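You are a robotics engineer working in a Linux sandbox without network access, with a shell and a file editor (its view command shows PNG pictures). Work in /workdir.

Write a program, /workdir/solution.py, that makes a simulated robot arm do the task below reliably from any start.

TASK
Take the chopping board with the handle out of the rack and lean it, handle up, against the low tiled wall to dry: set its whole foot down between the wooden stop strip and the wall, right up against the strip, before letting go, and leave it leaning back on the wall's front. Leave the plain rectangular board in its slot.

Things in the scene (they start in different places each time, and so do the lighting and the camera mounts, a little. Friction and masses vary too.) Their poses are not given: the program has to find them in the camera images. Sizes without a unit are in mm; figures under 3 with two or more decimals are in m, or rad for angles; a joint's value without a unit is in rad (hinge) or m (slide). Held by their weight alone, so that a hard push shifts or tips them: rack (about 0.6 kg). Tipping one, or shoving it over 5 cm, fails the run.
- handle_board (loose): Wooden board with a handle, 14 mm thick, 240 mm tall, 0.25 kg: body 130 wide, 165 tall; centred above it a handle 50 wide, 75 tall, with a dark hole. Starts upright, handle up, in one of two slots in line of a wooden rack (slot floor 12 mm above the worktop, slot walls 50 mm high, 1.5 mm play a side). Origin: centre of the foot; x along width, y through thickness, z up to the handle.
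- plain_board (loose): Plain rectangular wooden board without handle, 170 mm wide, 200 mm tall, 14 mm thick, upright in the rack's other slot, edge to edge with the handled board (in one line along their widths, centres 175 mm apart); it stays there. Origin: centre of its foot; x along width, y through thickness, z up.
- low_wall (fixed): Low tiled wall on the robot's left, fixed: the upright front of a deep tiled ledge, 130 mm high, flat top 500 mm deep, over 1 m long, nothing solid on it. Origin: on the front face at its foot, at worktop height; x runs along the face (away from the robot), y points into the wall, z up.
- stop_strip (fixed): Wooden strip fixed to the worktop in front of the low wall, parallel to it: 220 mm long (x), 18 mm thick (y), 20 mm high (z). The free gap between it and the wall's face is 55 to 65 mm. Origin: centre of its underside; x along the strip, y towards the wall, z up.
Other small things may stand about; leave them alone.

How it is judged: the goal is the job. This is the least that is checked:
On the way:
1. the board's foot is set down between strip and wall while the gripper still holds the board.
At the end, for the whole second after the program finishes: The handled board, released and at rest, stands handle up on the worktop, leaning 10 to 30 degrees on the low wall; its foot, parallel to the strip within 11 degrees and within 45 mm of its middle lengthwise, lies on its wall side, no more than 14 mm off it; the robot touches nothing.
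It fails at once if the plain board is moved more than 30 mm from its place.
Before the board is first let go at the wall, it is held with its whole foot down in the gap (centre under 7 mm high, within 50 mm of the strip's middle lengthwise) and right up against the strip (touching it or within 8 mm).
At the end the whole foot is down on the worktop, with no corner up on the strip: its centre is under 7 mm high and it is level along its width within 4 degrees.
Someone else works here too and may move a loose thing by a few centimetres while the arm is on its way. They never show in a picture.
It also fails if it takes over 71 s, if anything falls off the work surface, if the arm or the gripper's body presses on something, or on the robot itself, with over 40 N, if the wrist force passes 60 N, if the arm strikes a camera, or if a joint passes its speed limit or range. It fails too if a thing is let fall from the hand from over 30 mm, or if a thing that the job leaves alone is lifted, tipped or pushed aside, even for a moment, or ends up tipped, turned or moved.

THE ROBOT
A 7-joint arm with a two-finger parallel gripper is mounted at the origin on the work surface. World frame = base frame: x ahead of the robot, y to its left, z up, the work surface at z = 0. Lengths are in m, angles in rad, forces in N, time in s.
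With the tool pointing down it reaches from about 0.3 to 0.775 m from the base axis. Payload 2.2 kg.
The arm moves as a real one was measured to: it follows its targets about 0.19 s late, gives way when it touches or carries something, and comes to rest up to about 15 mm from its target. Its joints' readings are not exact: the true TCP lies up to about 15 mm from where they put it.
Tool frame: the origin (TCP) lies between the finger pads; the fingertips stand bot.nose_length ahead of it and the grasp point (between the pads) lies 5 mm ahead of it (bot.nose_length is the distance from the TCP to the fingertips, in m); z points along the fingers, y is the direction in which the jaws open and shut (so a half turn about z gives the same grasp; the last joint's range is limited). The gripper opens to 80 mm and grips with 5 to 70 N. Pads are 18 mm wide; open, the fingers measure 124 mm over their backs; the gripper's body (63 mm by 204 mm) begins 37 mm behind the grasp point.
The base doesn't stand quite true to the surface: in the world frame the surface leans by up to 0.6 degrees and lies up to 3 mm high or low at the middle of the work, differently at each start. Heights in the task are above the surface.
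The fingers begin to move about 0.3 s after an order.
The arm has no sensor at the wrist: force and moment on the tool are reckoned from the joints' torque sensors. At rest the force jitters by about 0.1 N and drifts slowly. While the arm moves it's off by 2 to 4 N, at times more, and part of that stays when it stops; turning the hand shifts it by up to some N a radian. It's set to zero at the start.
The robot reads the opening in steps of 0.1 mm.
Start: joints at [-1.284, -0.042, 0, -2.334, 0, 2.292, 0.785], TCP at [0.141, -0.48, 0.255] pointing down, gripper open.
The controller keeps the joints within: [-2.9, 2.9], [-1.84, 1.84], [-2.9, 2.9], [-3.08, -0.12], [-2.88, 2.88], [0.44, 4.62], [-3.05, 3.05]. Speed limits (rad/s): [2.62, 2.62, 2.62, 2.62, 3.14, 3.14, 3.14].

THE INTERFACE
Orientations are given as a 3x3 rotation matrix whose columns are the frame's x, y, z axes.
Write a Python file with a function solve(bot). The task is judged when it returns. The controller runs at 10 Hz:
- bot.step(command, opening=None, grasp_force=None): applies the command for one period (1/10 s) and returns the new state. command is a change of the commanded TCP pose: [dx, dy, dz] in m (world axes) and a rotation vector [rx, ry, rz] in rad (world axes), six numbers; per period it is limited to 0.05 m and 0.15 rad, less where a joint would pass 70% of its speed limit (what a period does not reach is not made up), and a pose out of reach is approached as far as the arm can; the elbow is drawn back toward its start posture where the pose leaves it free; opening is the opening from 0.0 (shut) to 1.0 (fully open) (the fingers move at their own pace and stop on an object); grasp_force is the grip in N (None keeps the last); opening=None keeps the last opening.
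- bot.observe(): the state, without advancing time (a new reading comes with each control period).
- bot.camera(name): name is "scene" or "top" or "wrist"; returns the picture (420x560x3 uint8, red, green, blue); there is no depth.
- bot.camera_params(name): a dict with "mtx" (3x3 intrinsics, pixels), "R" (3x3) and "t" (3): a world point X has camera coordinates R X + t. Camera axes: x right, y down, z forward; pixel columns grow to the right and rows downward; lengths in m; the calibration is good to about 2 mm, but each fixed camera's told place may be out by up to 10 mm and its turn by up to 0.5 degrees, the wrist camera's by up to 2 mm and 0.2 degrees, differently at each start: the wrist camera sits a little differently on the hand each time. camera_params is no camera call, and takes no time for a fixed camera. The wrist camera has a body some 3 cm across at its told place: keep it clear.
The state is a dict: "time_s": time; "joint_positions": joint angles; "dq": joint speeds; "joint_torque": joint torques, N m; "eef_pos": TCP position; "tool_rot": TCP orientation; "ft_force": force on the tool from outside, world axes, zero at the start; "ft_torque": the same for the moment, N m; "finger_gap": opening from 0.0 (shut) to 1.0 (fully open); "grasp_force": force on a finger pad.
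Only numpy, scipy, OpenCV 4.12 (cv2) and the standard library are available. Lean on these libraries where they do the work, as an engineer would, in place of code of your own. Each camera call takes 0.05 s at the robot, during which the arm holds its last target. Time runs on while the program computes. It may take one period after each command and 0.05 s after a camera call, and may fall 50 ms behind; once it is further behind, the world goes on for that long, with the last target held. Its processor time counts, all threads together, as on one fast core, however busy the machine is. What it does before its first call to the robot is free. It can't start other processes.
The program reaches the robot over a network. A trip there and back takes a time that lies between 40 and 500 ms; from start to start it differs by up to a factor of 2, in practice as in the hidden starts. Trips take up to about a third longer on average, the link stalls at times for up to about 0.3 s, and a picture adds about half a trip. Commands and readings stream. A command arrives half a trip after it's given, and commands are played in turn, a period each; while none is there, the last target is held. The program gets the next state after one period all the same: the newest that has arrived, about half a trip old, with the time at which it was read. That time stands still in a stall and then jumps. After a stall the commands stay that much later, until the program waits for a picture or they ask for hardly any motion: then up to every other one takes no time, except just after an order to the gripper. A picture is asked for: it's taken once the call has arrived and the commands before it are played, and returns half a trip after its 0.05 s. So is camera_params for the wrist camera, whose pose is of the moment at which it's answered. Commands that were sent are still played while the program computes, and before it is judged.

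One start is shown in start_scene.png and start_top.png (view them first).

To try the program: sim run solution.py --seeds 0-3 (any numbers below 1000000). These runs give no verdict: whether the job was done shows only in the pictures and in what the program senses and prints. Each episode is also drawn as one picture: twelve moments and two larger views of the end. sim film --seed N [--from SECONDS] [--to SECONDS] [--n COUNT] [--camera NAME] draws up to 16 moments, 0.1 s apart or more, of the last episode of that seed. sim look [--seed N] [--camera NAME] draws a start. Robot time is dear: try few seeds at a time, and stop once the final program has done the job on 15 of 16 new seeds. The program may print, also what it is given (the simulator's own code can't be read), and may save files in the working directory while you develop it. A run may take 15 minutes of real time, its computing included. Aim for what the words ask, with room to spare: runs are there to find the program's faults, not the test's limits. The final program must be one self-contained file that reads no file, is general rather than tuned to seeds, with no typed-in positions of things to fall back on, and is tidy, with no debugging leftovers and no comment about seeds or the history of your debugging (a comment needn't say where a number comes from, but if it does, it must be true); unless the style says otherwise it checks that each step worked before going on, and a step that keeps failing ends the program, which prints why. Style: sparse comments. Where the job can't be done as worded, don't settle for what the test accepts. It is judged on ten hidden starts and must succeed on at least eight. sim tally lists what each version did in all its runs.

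View /workdir/start_scene.png

View /workdir/start_top.png

```bash
cd /workdir; ls -la; sim --help; sim run --help; sim look --help; sim film --help; nproc; python3 -V
```

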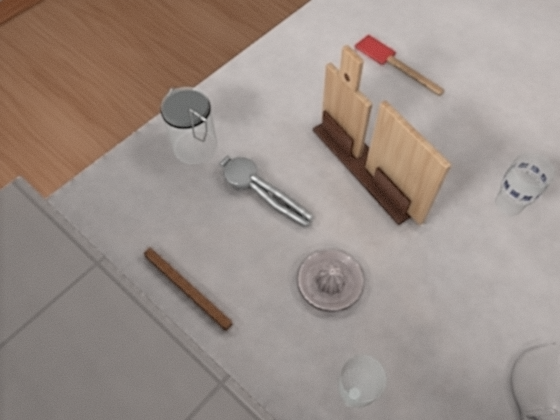

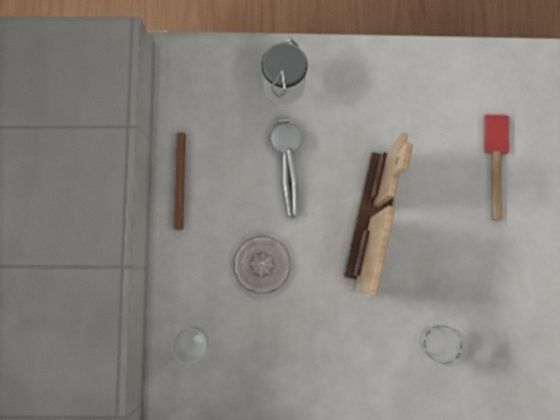

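```text
total 544
drwxr-xr-x  3 agent agent   4096 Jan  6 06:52 .
drwxr-xr-x 23 root  root    4096 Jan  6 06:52 ..
drwxr-xr-x  2 agent agent   4096 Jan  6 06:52 pics
-rw-r--r--  1 agent agent 289253 Jan  1  1970 start_scene.png
-rw-r--r--  1 agent agent 250099 Jan  1  1970 start_top.png
usage: sim [-h] {run,look,film,tally} ...

positional arguments:
  {run,look,film,tally}

options:
  -h, --help            show this help message and exit
usage: sim run [-h] [--seeds SEEDS] [--film] program

positional arguments:
  program

options:
  -h, --help     show this help message and exit
  --seeds SEEDS
  --film
usage: sim look [-h] [--seed SEED] [--camera CAMERA]

options:
  -h, --help       show this help message and exit
  --seed SEED
  --camera CAMERA
usage: sim film [-h] [--seed SEED] [--from START] [--to STOP] [--n N]
                [--camera CAMERA]

options:
  -h, --help       show this help message and exit
  --seed SEED
  --from START
  --to STOP
  --n N
  --camera CAMERA
4
Python 3.13.15
```

```bash
cd /workdir; for s in 0 1 2 3 4 5 6 7; do for c in scene top; do sim look --seed $s --camera $c; done; done; sim look --seed 0 --camera wrist; ls pics; python3 -c "import cv2,scipy,numpy;print(cv2.__version__,scipy.__version__,numpy.__version__)"; pip list 2>/dev/null
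```

```text
picture: /workdir/pics/look_1.png
picture: /workdir/pics/look_2.png
picture: /workdir/pics/look_3.png
picture: /workdir/pics/look_4.png
picture: /workdir/pics/look_5.png
picture: /workdir/pics/look_6.png
picture: /workdir/pics/look_7.png
picture: /workdir/pics/look_8.png
picture: /workdir/pics/look_9.png
picture: /workdir/pics/look_10.png
picture: /workdir/pics/look_11.png
picture: /workdir/pics/look_12.png
picture: /workdir/pics/look_13.png
picture: /workdir/pics/look_14.png
picture: /workdir/pics/look_15.png
picture: /workdir/pics/look_16.png
picture: /workdir/pics/look_17.png
look_1.png
look_10.png
look_11.png
look_12.png
look_13.png
look_14.png
look_15.png
look_16.png
look_17.png
look_2.png
look_3.png
look_4.png
look_5.png
look_6.png
look_7.png
look_8.png
look_9.png
4.12.0 1.16.1 2.3.5
```

```bash
cd /workdir; python3 -c "
import cv2,numpy as np
im=[cv2.imread(f'pics/look_{i}.png') for i in range(1,18)]
print(im[0].shape)
cv2.imwrite('m_scene.png',np.vstack([np.hstack(im[0:6:2]),np.hstack(im[6:12:2]),np.hstack(im[12:17:2])]))
cv2.imwrite('m_top.png',np.vstack([np.hstack(im[1:6:2]),np.hstack(im[7:12:2]),np.hstack(im[13:17:2]+[im[16]])]))
"
```

View /workdir/m_scene.png

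View /workdir/m_top.png

```text
(420, 560, 3)
```

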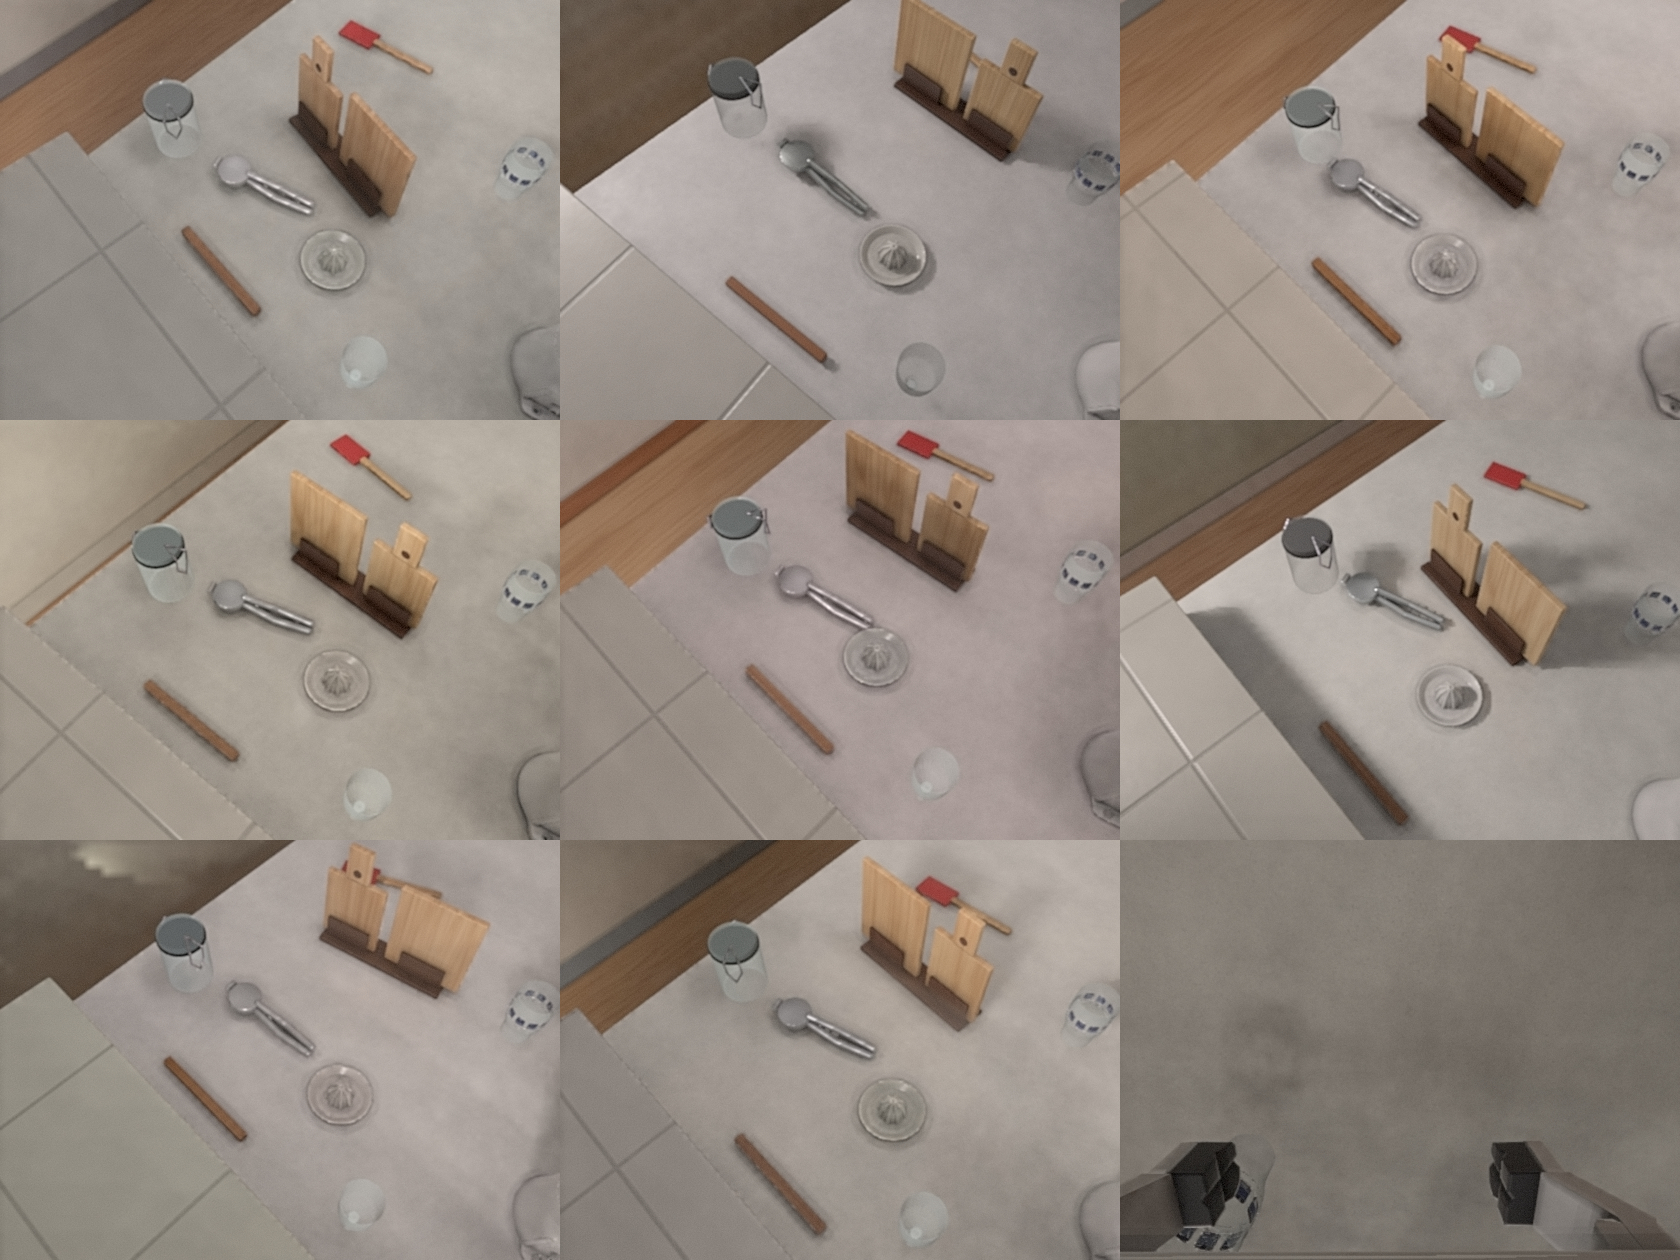

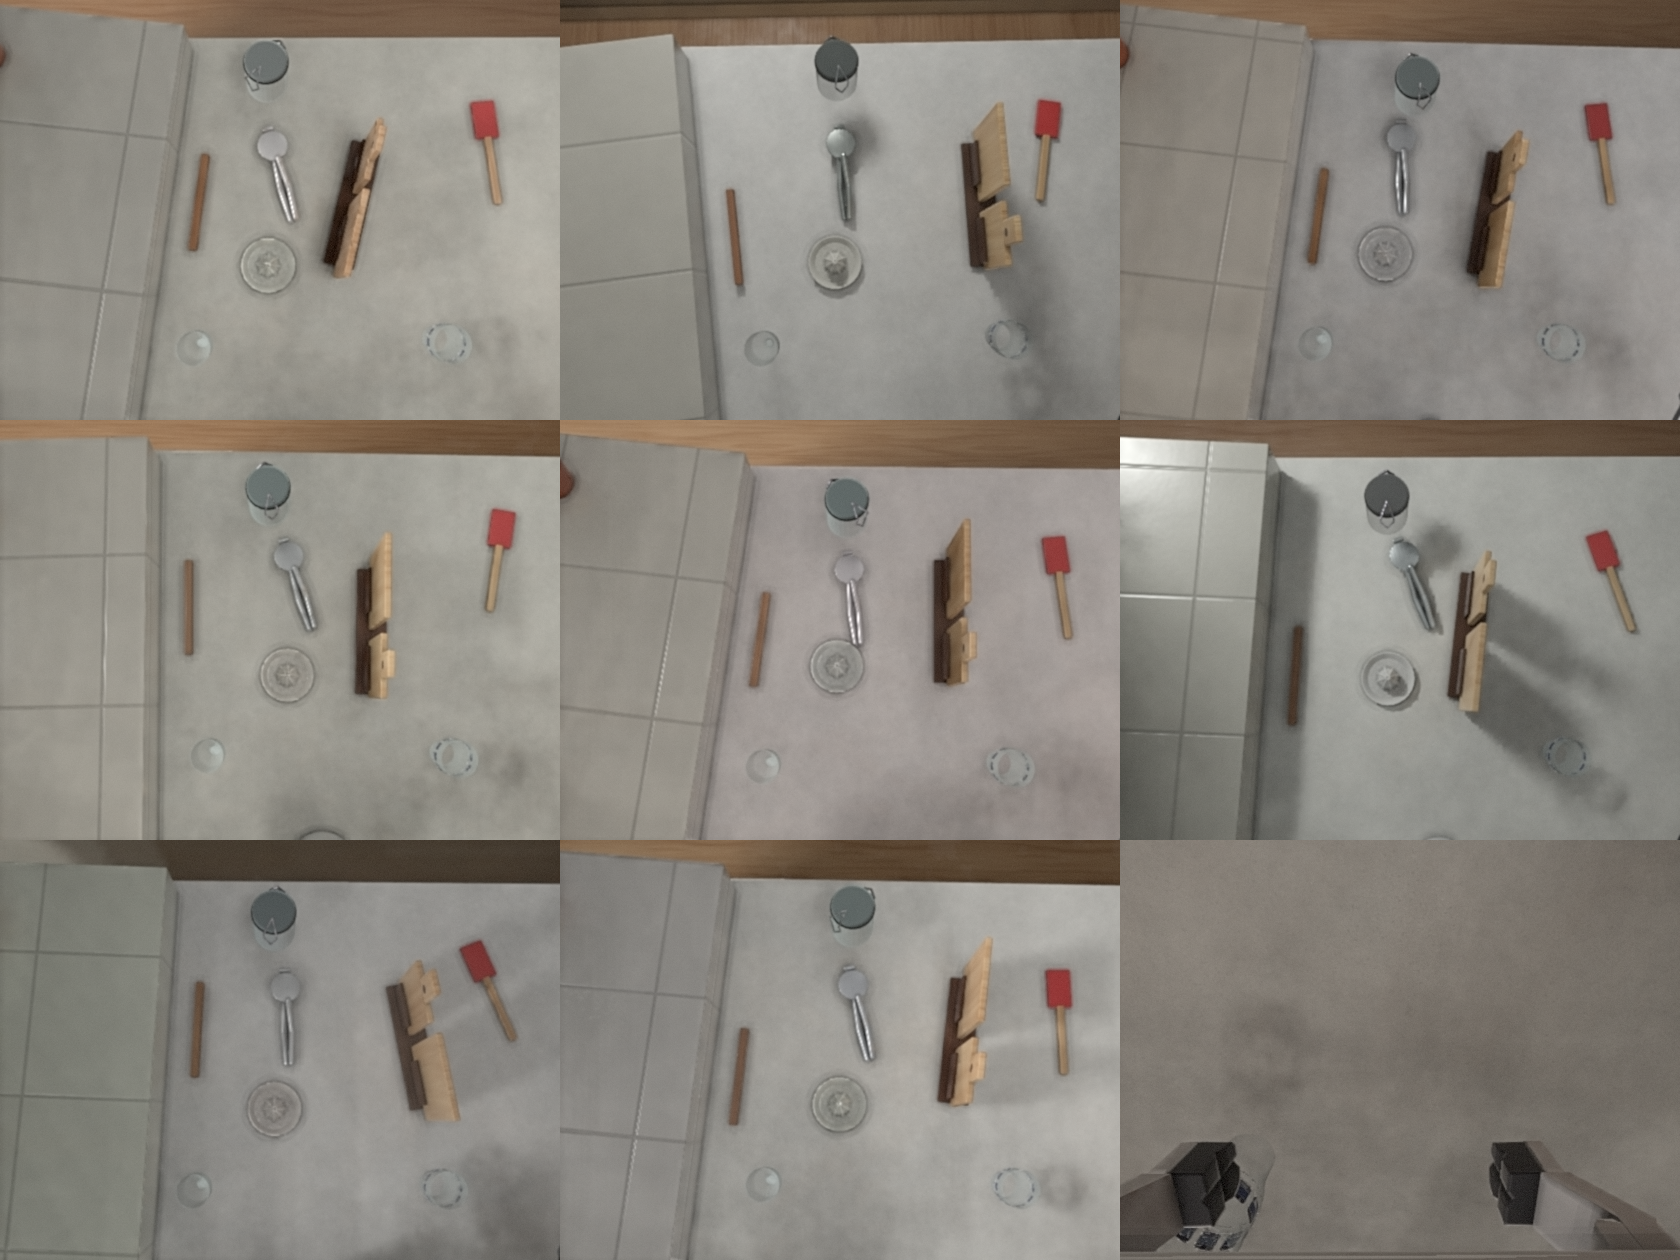

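```bash
cd /workdir; mkdir -p d; cat > p0.py <<'E'
import numpy as np, pickle, time, os
def solve(bot):
    np.set_printoptions(precision=4,suppress=True)
    s=bot.observe(); print(s, bot.nose_length, [a for a in dir(bot) if a[0]!='_'])
    D={}
    for c in ('scene','top','wrist'):
        p=bot.camera_params(c); im=bot.camera(c); D[c]=(im,p)
        print(c,p,-p['R'].T@p['t'], bot.observe()['time_s'])
    p=D['wrist'][1]; R=s['tool_rot']
    print('cam in tool',R.T@(-p['R'].T@p['t']-s['eef_pos']), R.T@p['R'].T)
    n=len(os.listdir('d'))
    pickle.dump(D,open(f'd/p0_{n}.pk','wb'))
E
sim run p0.py --seeds 0; ls d
```

```text
seed 0: ran (2.46 s)
  peaks (forces smoothed over 0.04 s; joint_speed as a share of its limit): {'wrist_N': 0.07, 'joint_speed': 0.0}
  printed:
    {'time_s': 0.0, 'joint_positions': array([-1.2841, -0.0416,  0.0001, -2.3343,  0.    ,  2.2922,  0.7854]), 'dq': array([-0.0035, -0.0019, -0.0033, -0.0004,  0.0017,  0.0054,  0.0001]), 'joint_torque': array([ -0.0772, -26.6867,  -0.056 ,  20.7604,   0.4667,   2.2807,
             0.1046]), 'eef_pos': array([ 0.1414, -0.4795,  0.2547]), 'tool_rot': array([[ 0.2829, -0.9592, -0.0001],
           [-0.9592, -0.2829,  0.0005],
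           [-0.0005,  0.    , -1.    ]]), 'ft_force': array([0., 0., 0.]), 'ft_torque': array([-0.0024, -0.0015, -0.0036]), 'grasp_force': 0.0, 'finger_gap': 0.9995527950310558} 0.0136 ['MotionError', 'camera', 'camera_params', 'nose_length', 'observe', 'step']
    scene {'mtx': array([[527.2215,   0.    , 286.8781],
           [  0.    , 527.2215, 211.6612],
           [  0.    ,   0.    ,   1.    ]]), 'R': array([[-0.7435, -0.6688, -0.0015],
           [-0.5899,  0.6568, -0.4698],
           [ 0.3152, -0.3484, -0.8828]]), 't': array([0.4476, 0.2688, 0.9107])} [0.2043 0.4402 0.9309] 0.2167
    top {'mtx': array([[539.7052,   0.    , 280.2155],
           [  0.    , 539.7052, 204.2151],
           [  0.    ,   0.    ,   1.    ]]), 'R': array([[-0.0102, -0.9999, -0.0042],
           [-0.9888,  0.0107, -0.1489],
           [ 0.1489,  0.0026, -0.9888]]), 't': array([0.0787, 0.5453, 1.1516])} [0.3684 0.0699 1.2203] 0.5583
    wrist {'mtx': array([[336.7221,   0.    , 277.9262],
           [  0.    , 336.7221, 209.292 ],
           [  0.    ,   0.    ,   1.    ]]), 'R': array([[-0.9591, -0.283 , -0.0001],
           [-0.2695,  0.9132,  0.3055],
           [-0.0864,  0.2931, -0.9522]]), 't': array([-0.0116,  0.4373,  0.4897])} [ 0.149  -0.5461  0.3327] 1.0583
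    cam in tool [ 0.066   0.0116 -0.0781] [[ 0.0002 -0.9523 -0.3051]
     [ 1.      0.0002 -0.0001]
     [ 0.0001 -0.3051  0.9523]]
1 run
p0_0.pk
```

```bash
cd /workdir; sim run p0.py --seeds 1-7 | grep -E "seed|cam in|\] [0-9.]+$"; ls d; python3 -c "
import cv2,numpy as np,pickle
o=[]
for i in range(8):
    D=pickle.load(open(f'd/p0_{i}.pk','rb'))
    for c in ('scene','top'):
        f=cv2.GaussianBlur(D[c][0].astype(np.float32),(0,0),0.8)
        w=(f[...,0]-f[...,2])/(f.sum(2)+10)
        o.append(np.clip(w*800,0,255).astype(np.uint8))
cv2.imwrite('m.png',np.vstack([np.hstack(o[k:k+4]) for k in (0,4,8,12)]))
"
```

View /workdir/m.png

```text
seed 1: ran (2.4 s)
           [ 0.3261, -0.3352, -0.8839]]), 't': array([0.4485, 0.2828, 0.8556])} [0.216  0.4256 0.8863] 0.2167
           [ 0.1496,  0.003 , -0.9887]]), 't': array([0.1039, 0.535 , 1.1695])} [0.356  0.0895 1.2369] 0.525
           [-0.0864,  0.2931, -0.9522]]), 't': array([-0.0116,  0.4373,  0.4897])} [ 0.149  -0.5461  0.3327] 1.0
    cam in tool [ 0.066   0.0116 -0.0781] [[ 0.0002 -0.9523 -0.3051]
seed 2: ran (2.75 s)
           [ 0.318 , -0.3655, -0.8748]]), 't': array([0.4744, 0.2466, 0.8892])} [0.2206 0.4484 0.9093] 0.2833
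           [ 0.157 , -0.0159, -0.9875]]), 't': array([0.0675, 0.5506, 1.1741])} [0.3585 0.0952 1.2445] 0.6917
           [-0.0864,  0.2931, -0.9522]]), 't': array([-0.0116,  0.4372,  0.4897])} [ 0.149  -0.5461  0.3327] 1.325
    cam in tool [ 0.066   0.0116 -0.0781] [[ 0.0002 -0.9523 -0.3051]
seed 3: ran (2.79 s)
           [ 0.3284, -0.3571, -0.8744]]), 't': array([0.4603, 0.2728, 0.8774])} [0.2137 0.4376 0.905 ] 0.2917
           [ 0.1343,  0.0102, -0.9909]]), 't': array([0.0841, 0.5263, 1.1807])} [0.3609 0.0837 1.2413] 0.725
           [-0.0864,  0.2931, -0.9522]]), 't': array([-0.0116,  0.4373,  0.4897])} [ 0.149  -0.5461  0.3327] 1.375
    cam in tool [ 0.066   0.0116 -0.0781] [[ 0.0002 -0.9523 -0.3051]
seed 4: ran (2.47 s)
           [ 0.2967, -0.3632, -0.8832]]), 't': array([0.4673, 0.2407, 0.9119])} [0.2253 0.4657 0.9167] 0.225
           [ 0.1536,  0.0134, -0.988 ]]), 't': array([0.089 , 0.542 , 1.1709])} [0.3549 0.0773 1.2413] 0.5333
           [-0.0864,  0.2931, -0.9522]]), 't': array([-0.0116,  0.4373,  0.4897])} [ 0.149  -0.5461  0.3327] 1.0833
    cam in tool [ 0.066   0.0116 -0.0781] [[ 0.0002 -0.9523 -0.3051]
seed 5: ran (3.08 s)
           [ 0.3437, -0.3486, -0.872 ]]), 't': array([0.4448, 0.3211, 0.8717])} [0.2126 0.4278 0.9125] 0.475
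           [ 0.1456, -0.0101, -0.9893]]), 't': array([0.0863, 0.5312, 1.1609])} [0.358  0.0888 1.2253] 0.925
           [-0.0864,  0.2931, -0.9522]]), 't': array([-0.0116,  0.4373,  0.4897])} [ 0.149  -0.5461  0.3327] 1.6333
    cam in tool [ 0.066   0.0116 -0.0781] [[ 0.0002 -0.9523 -0.3051]
seed 6: ran (3.27 s)
           [ 0.326 , -0.3389, -0.8825]]), 't': array([0.4584, 0.2863, 0.895 ])} [0.2134 0.4413 0.9234] 0.375
           [ 0.1284, -0.0017, -0.9917]]), 't': array([0.0622, 0.5482, 1.1743])} [0.392  0.0722 1.2347] 0.8583
           [-0.0864,  0.2931, -0.9522]]), 't': array([-0.0116,  0.4373,  0.4897])} [ 0.149  -0.5461  0.3327] 1.8167
    cam in tool [ 0.066   0.0116 -0.0781] [[ 0.0002 -0.9523 -0.3051]
seed 7: ran (2.63 s)
           [ 0.3458, -0.3556, -0.8683]]), 't': array([0.4462, 0.2743, 0.8544])} [0.1932 0.4243 0.8872] 0.2417
           [ 0.1695,  0.0244, -0.9852]]), 't': array([0.0804, 0.5404, 1.1444])} [0.3358 0.0673 1.221 ] 0.625
           [-0.0864,  0.2931, -0.9522]]), 't': array([-0.0116,  0.4373,  0.4897])} [ 0.149  -0.5461  0.3327] 1.2333
    cam in tool [ 0.066   0.0116 -0.0781] [[ 0.0002 -0.9523 -0.3051]
p0_0.pk
p0_1.pk
p0_2.pk
p0_3.pk
p0_4.pk
p0_5.pk
p0_6.pk
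p0_7.pk
```

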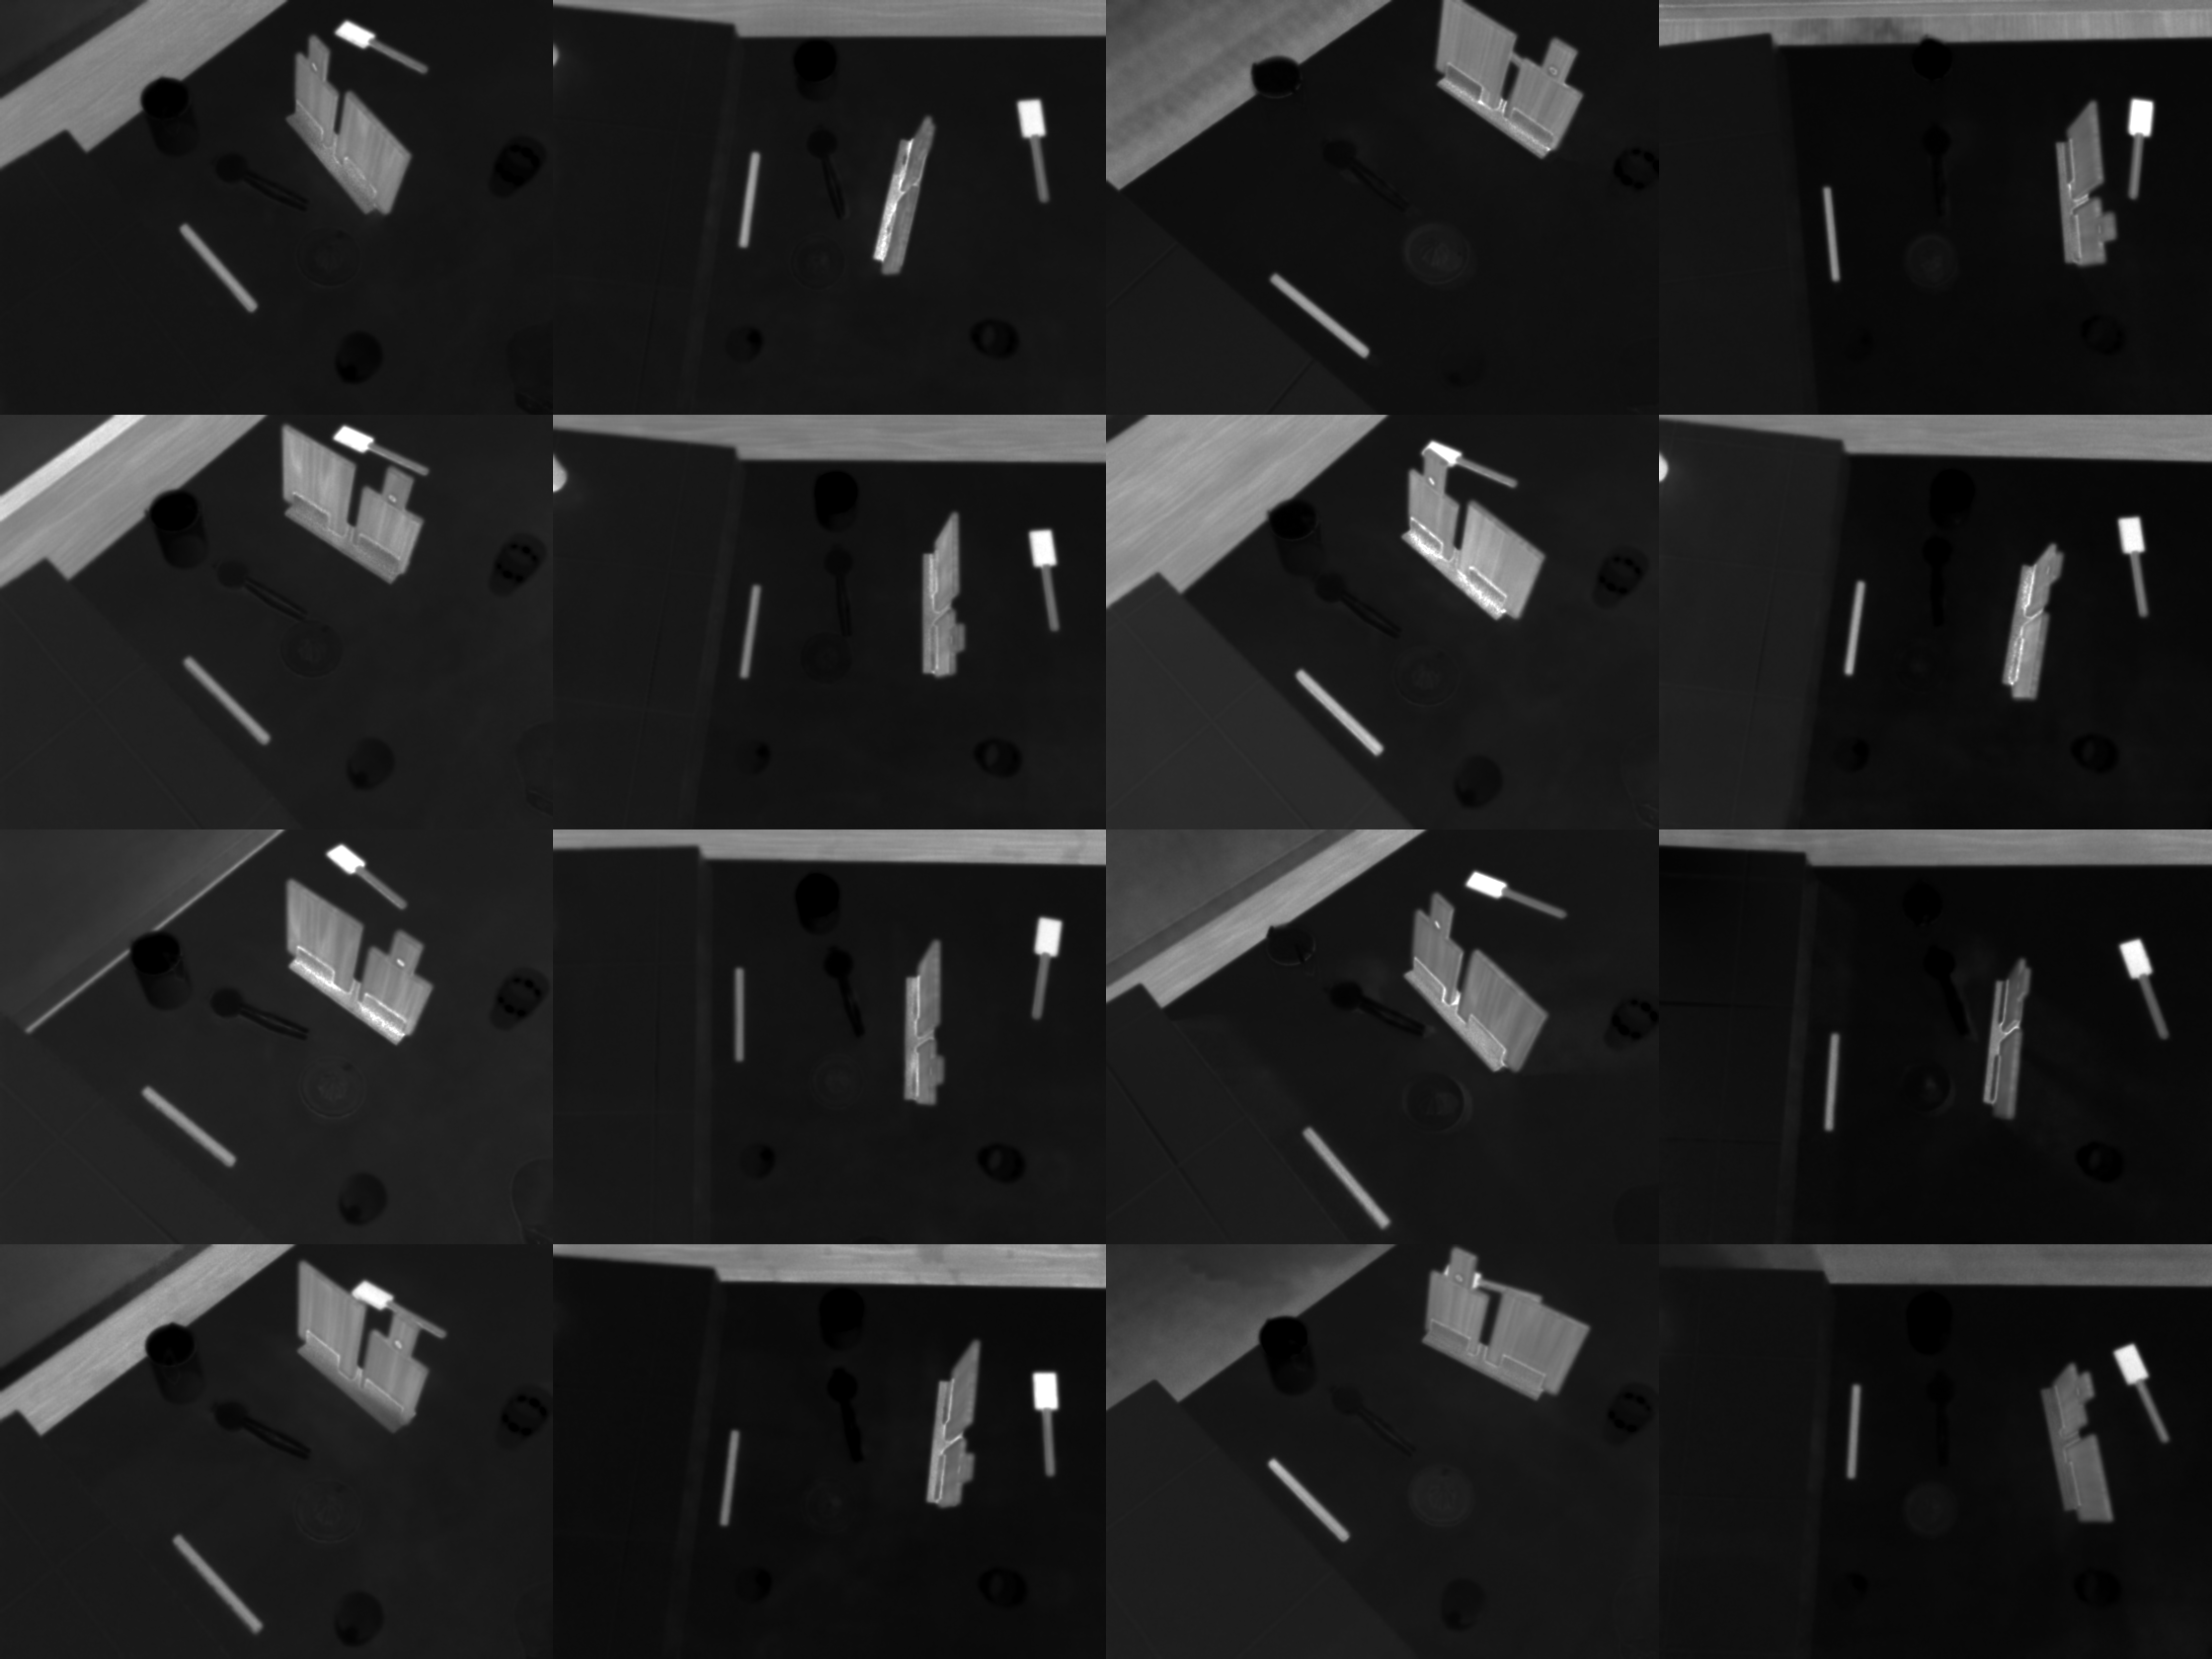

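```bash
cd /workdir; cat > vis.py <<'E'
import itertools
import cv2
import numpy as np
from scipy.optimize import least_squares, minimize
from scipy.spatial.transform import Rotation

cv2.setNumThreads(1)

THICK, HEIGHT, SHOULDER = 0.014, 0.240, 0.165
SLOT_FLOOR, SLOT_PITCH = 0.012, 0.175
STRIP_LEN, STRIP_THICK, STRIP_HEIGHT = 0.220, 0.018, 0.020
WALL_HEIGHT, GAP_MIN, GAP_MAX = 0.130, 0.055, 0.065


def box(width, thick, z0, z1, x=0.0):
    return np.array(list(itertools.product((x - width / 2, x + width / 2), (-thick / 2, thick / 2), (z0, z1))))


BOARD = [box(0.130, THICK, 0, SHOULDER), box(0.050, THICK, SHOULDER, HEIGHT)]
STRIP = [box(STRIP_LEN, STRIP_THICK, 0, STRIP_HEIGHT)]


def both_boards(side):
    return BOARD + [box(0.170, THICK, 0, 0.200, side * SLOT_PITCH)]


def rot(axis, angle):
    return Rotation.from_euler(axis, angle).as_matrix()


def place(points, pose):
    """Model points in the world; pose is x, y, z, yaw."""
    c, s = np.cos(pose[3]), np.sin(pose[3])
    return points @ np.array([[c, s, 0], [-s, c, 0], [0, 0, 1]]) + pose[:3]


class View:
    """A picture, its camera, and masks of the wood in it."""

    def __init__(self, image, mtx, R, t):
        self.image, self.mtx, self.R, self.t = image, mtx, R, t
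        self.centre = -R.T @ t
        rgb = cv2.GaussianBlur(image.astype(np.float32), (0, 0), 0.7)
        total = rgb.sum(2) + 10
        warmth = (rgb[..., 0] - rgb[..., 2]) / total
        grey = warmth < 0.08
        self.rgb = rgb
        self.warmth = warmth - np.median(warmth[grey])
        self.light = total / np.median(total[grey])
        self.wood = (self.warmth > 0.065) & (rgb[..., 1] > 0.47 * rgb[..., 0])
        self.pale = self.wood & (self.light > 0.55)

    def project(self, points):
        p = (points @ self.R.T + self.t) @ self.mtx.T
        return p[..., :2] / np.maximum(p[..., 2:], 1e-3)

    def on_level(self, pixels, z):
        rays = np.c_[pixels, np.ones(len(pixels))] @ np.linalg.inv(self.mtx).T @ self.R
        return self.centre + rays * ((z - self.centre[2]) / rays[:, 2:])

    def silhouette(self, boxes):
        mask = np.zeros(self.image.shape[:2], np.uint8)
        for corners in boxes:
            pixels = np.clip(self.project(corners), -4000, 4000)
            cv2.fillConvexPoly(mask, cv2.convexHull(np.int32(pixels * 16)), 1, shift=4)
        return mask


def sample(image, pixels):
    flat = pixels.reshape(-1, pixels.shape[-2], 2).astype(np.float32)
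    return cv2.remap(image, flat, None, cv2.INTER_LINEAR).reshape(pixels.shape[:-1] + image.shape[2:])


def find_boards(views):
    """Rough pose of the handled board, and the side on which the plain one stands."""
    maps = [cv2.GaussianBlur(np.float32(v.pale), (0, 0), 4) for v in views]
    top = views[0]
    rows, cols = np.nonzero(top.pale[::5, ::5])
    spots = top.on_level(np.c_[cols, rows] * 5.0, 0.12)
    spots = spots[np.hypot(spots[:, 0], spots[:, 1]) < 0.82]
    spots[:, 2] = SLOT_FLOOR
    signed = [np.float32(v.pale) * 2 - 1 for v in views]

    def misfit(p, side):
        boxes = [place(b, np.array([p[0], p[1], SLOT_FLOOR, p[2]])) for b in both_boards(side)]
        return -sum(cv2.sumElems(cv2.bitwise_and(m, m, mask=v.silhouette(boxes)))[0] for v, m in zip(views, signed))

    fits = []
    for side in (-1, 1):
        inside = [(x, 0, z) for x in (-.05, 0, .05, .105, .175, .245) for z in (.07, .11, .15)]
        inside += [(0, 0, .19), (0, 0, .225), (.105, 0, .185), (.175, 0, .185), (.245, 0, .185)]
        inside = np.array(inside) * [side, 1, 1]
        yaws = np.radians(np.arange(-60, 61, 5))
        scores = [sum(sample(m, v.project(spots[:, None] + inside @ rot('z', yaw).T)).mean(1)
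                      for v, m in zip(views, maps)) for yaw in yaws]
        i, j = np.unravel_index(np.argmax(scores), np.shape(scores))
        start = np.r_[spots[j, :2], yaws[i]]
        simplex = start + np.vstack([np.zeros(3), np.diag([0.02, 0.015, 0.08])])
        fit = minimize(misfit, start, args=(side,), method='Nelder-Mead',
                       options=dict(initial_simplex=simplex, xatol=1e-3, fatol=20, maxfev=90))
        fits.append((fit.fun, side, fit.x))
    print([(f[0],f[1]) for f in fits])
    _, side, p = min(fits, key=lambda f: f[0])
    return np.array([p[0], p[1], SLOT_FLOOR, p[2]]), side


def find_strip(top):
    """Rough pose of the strip: the straight wooden bar of its size on the robot's left."""
    count, labels = cv2.connectedComponents(np.uint8(top.wood))
    bars = []
    for k in np.flatnonzero(np.bincount(labels.ravel())[1:] > 200) + 1:
        rows, cols = np.nonzero(labels == k)
        points = top.on_level(np.c_[cols, rows], 0.7 * STRIP_HEIGHT)[:, :2]
        centre = points.mean(0)
        spread, axes = np.linalg.eigh(np.cov(points.T))
        width, length = np.sqrt(12 * spread)
        if centre[1] > 0 and abs(length - STRIP_LEN) < 0.03 and width < 0.04:
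            bars.append((abs(length - STRIP_LEN), np.r_[centre, 0, np.arctan(axes[1, 1] / axes[0, 1])]))
    return min(bars, key=lambda b: b[0])[1]
E
cat > t1.py <<'E'
from vis import *
import pickle,time
np.set_printoptions(precision=3,suppress=True)
o=[]
for i in range(8):
    D=pickle.load(open(f'd/p0_{i}.pk','rb'))
    t=time.time()
    V=[View(D[c][0],**D[c][1]) for c in ('top','scene')]
    p,side=find_boards(V); s=find_strip(V[0]); print(p,side,s,time.time()-t)
    for v in V:
        im=v.image[...,::-1].copy()
        for m in (v.silhouette([place(b,p) for b in both_boards(side)]),v.silhouette([place(b,s) for b in STRIP])):
            cv2.drawContours(im,cv2.findContours(m,cv2.RETR_LIST,cv2.CHAIN_APPROX_NONE)[0],-1,(0,255,0),1)
        o.append(im)
cv2.imwrite('m.png',np.vstack([np.hstack(o[k:k+4]) for k in (0,4,8,12)]))
E
python3 t1.py
```

View /workdir/m.png

```text
[(np.float64(-6769.0), -1), (np.float64(-4823.0), 1)]
[ 0.624 -0.116  0.012 -0.262] -1 [ 0.557  0.258  0.    -0.123] 0.9004507064819336
[(np.float64(-7003.0), -1), (np.float64(-9808.0), 1)]
[ 0.457 -0.235  0.012 -0.008] 1 [0.472 0.336 0.    0.107] 1.059638261795044
[(np.float64(-4547.0), -1), (np.float64(-7204.0), 1)]
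[ 0.479 -0.155  0.012 -0.028] 1 [ 0.51   0.279  0.    -0.109] 1.0503363609313965
[(np.float64(-6932.0), -1), (np.float64(-5391.0), 1)]
[ 0.613 -0.153  0.012 -0.189] -1 [ 0.525  0.264  0.    -0.098] 1.0158159732818604
[(np.float64(-5899.0), -1), (np.float64(-8077.0), 1)]
[ 0.434 -0.11   0.012 -0.016] 1 [0.563 0.309 0.    0.047] 0.867678165435791
[(np.float64(-8399.0), -1), (np.float64(-6003.0), 1)]
[ 0.601 -0.093  0.012 -0.142] -1 [ 0.425  0.314  0.    -0.061] 0.9219856262207031
[(np.float64(-7415.0), -1), (np.float64(-10302.0), 1)]
[ 0.469 -0.161  0.012 -0.121] 1 [ 0.464  0.324  0.    -0.059] 0.9130129814147949
[(np.float64(-11216.0), -1), (np.float64(-7920.0), 1)]
[ 0.653 -0.217  0.012  0.16 ] -1 [ 0.583  0.261  0.    -0.024] 0.8951468467712402
```

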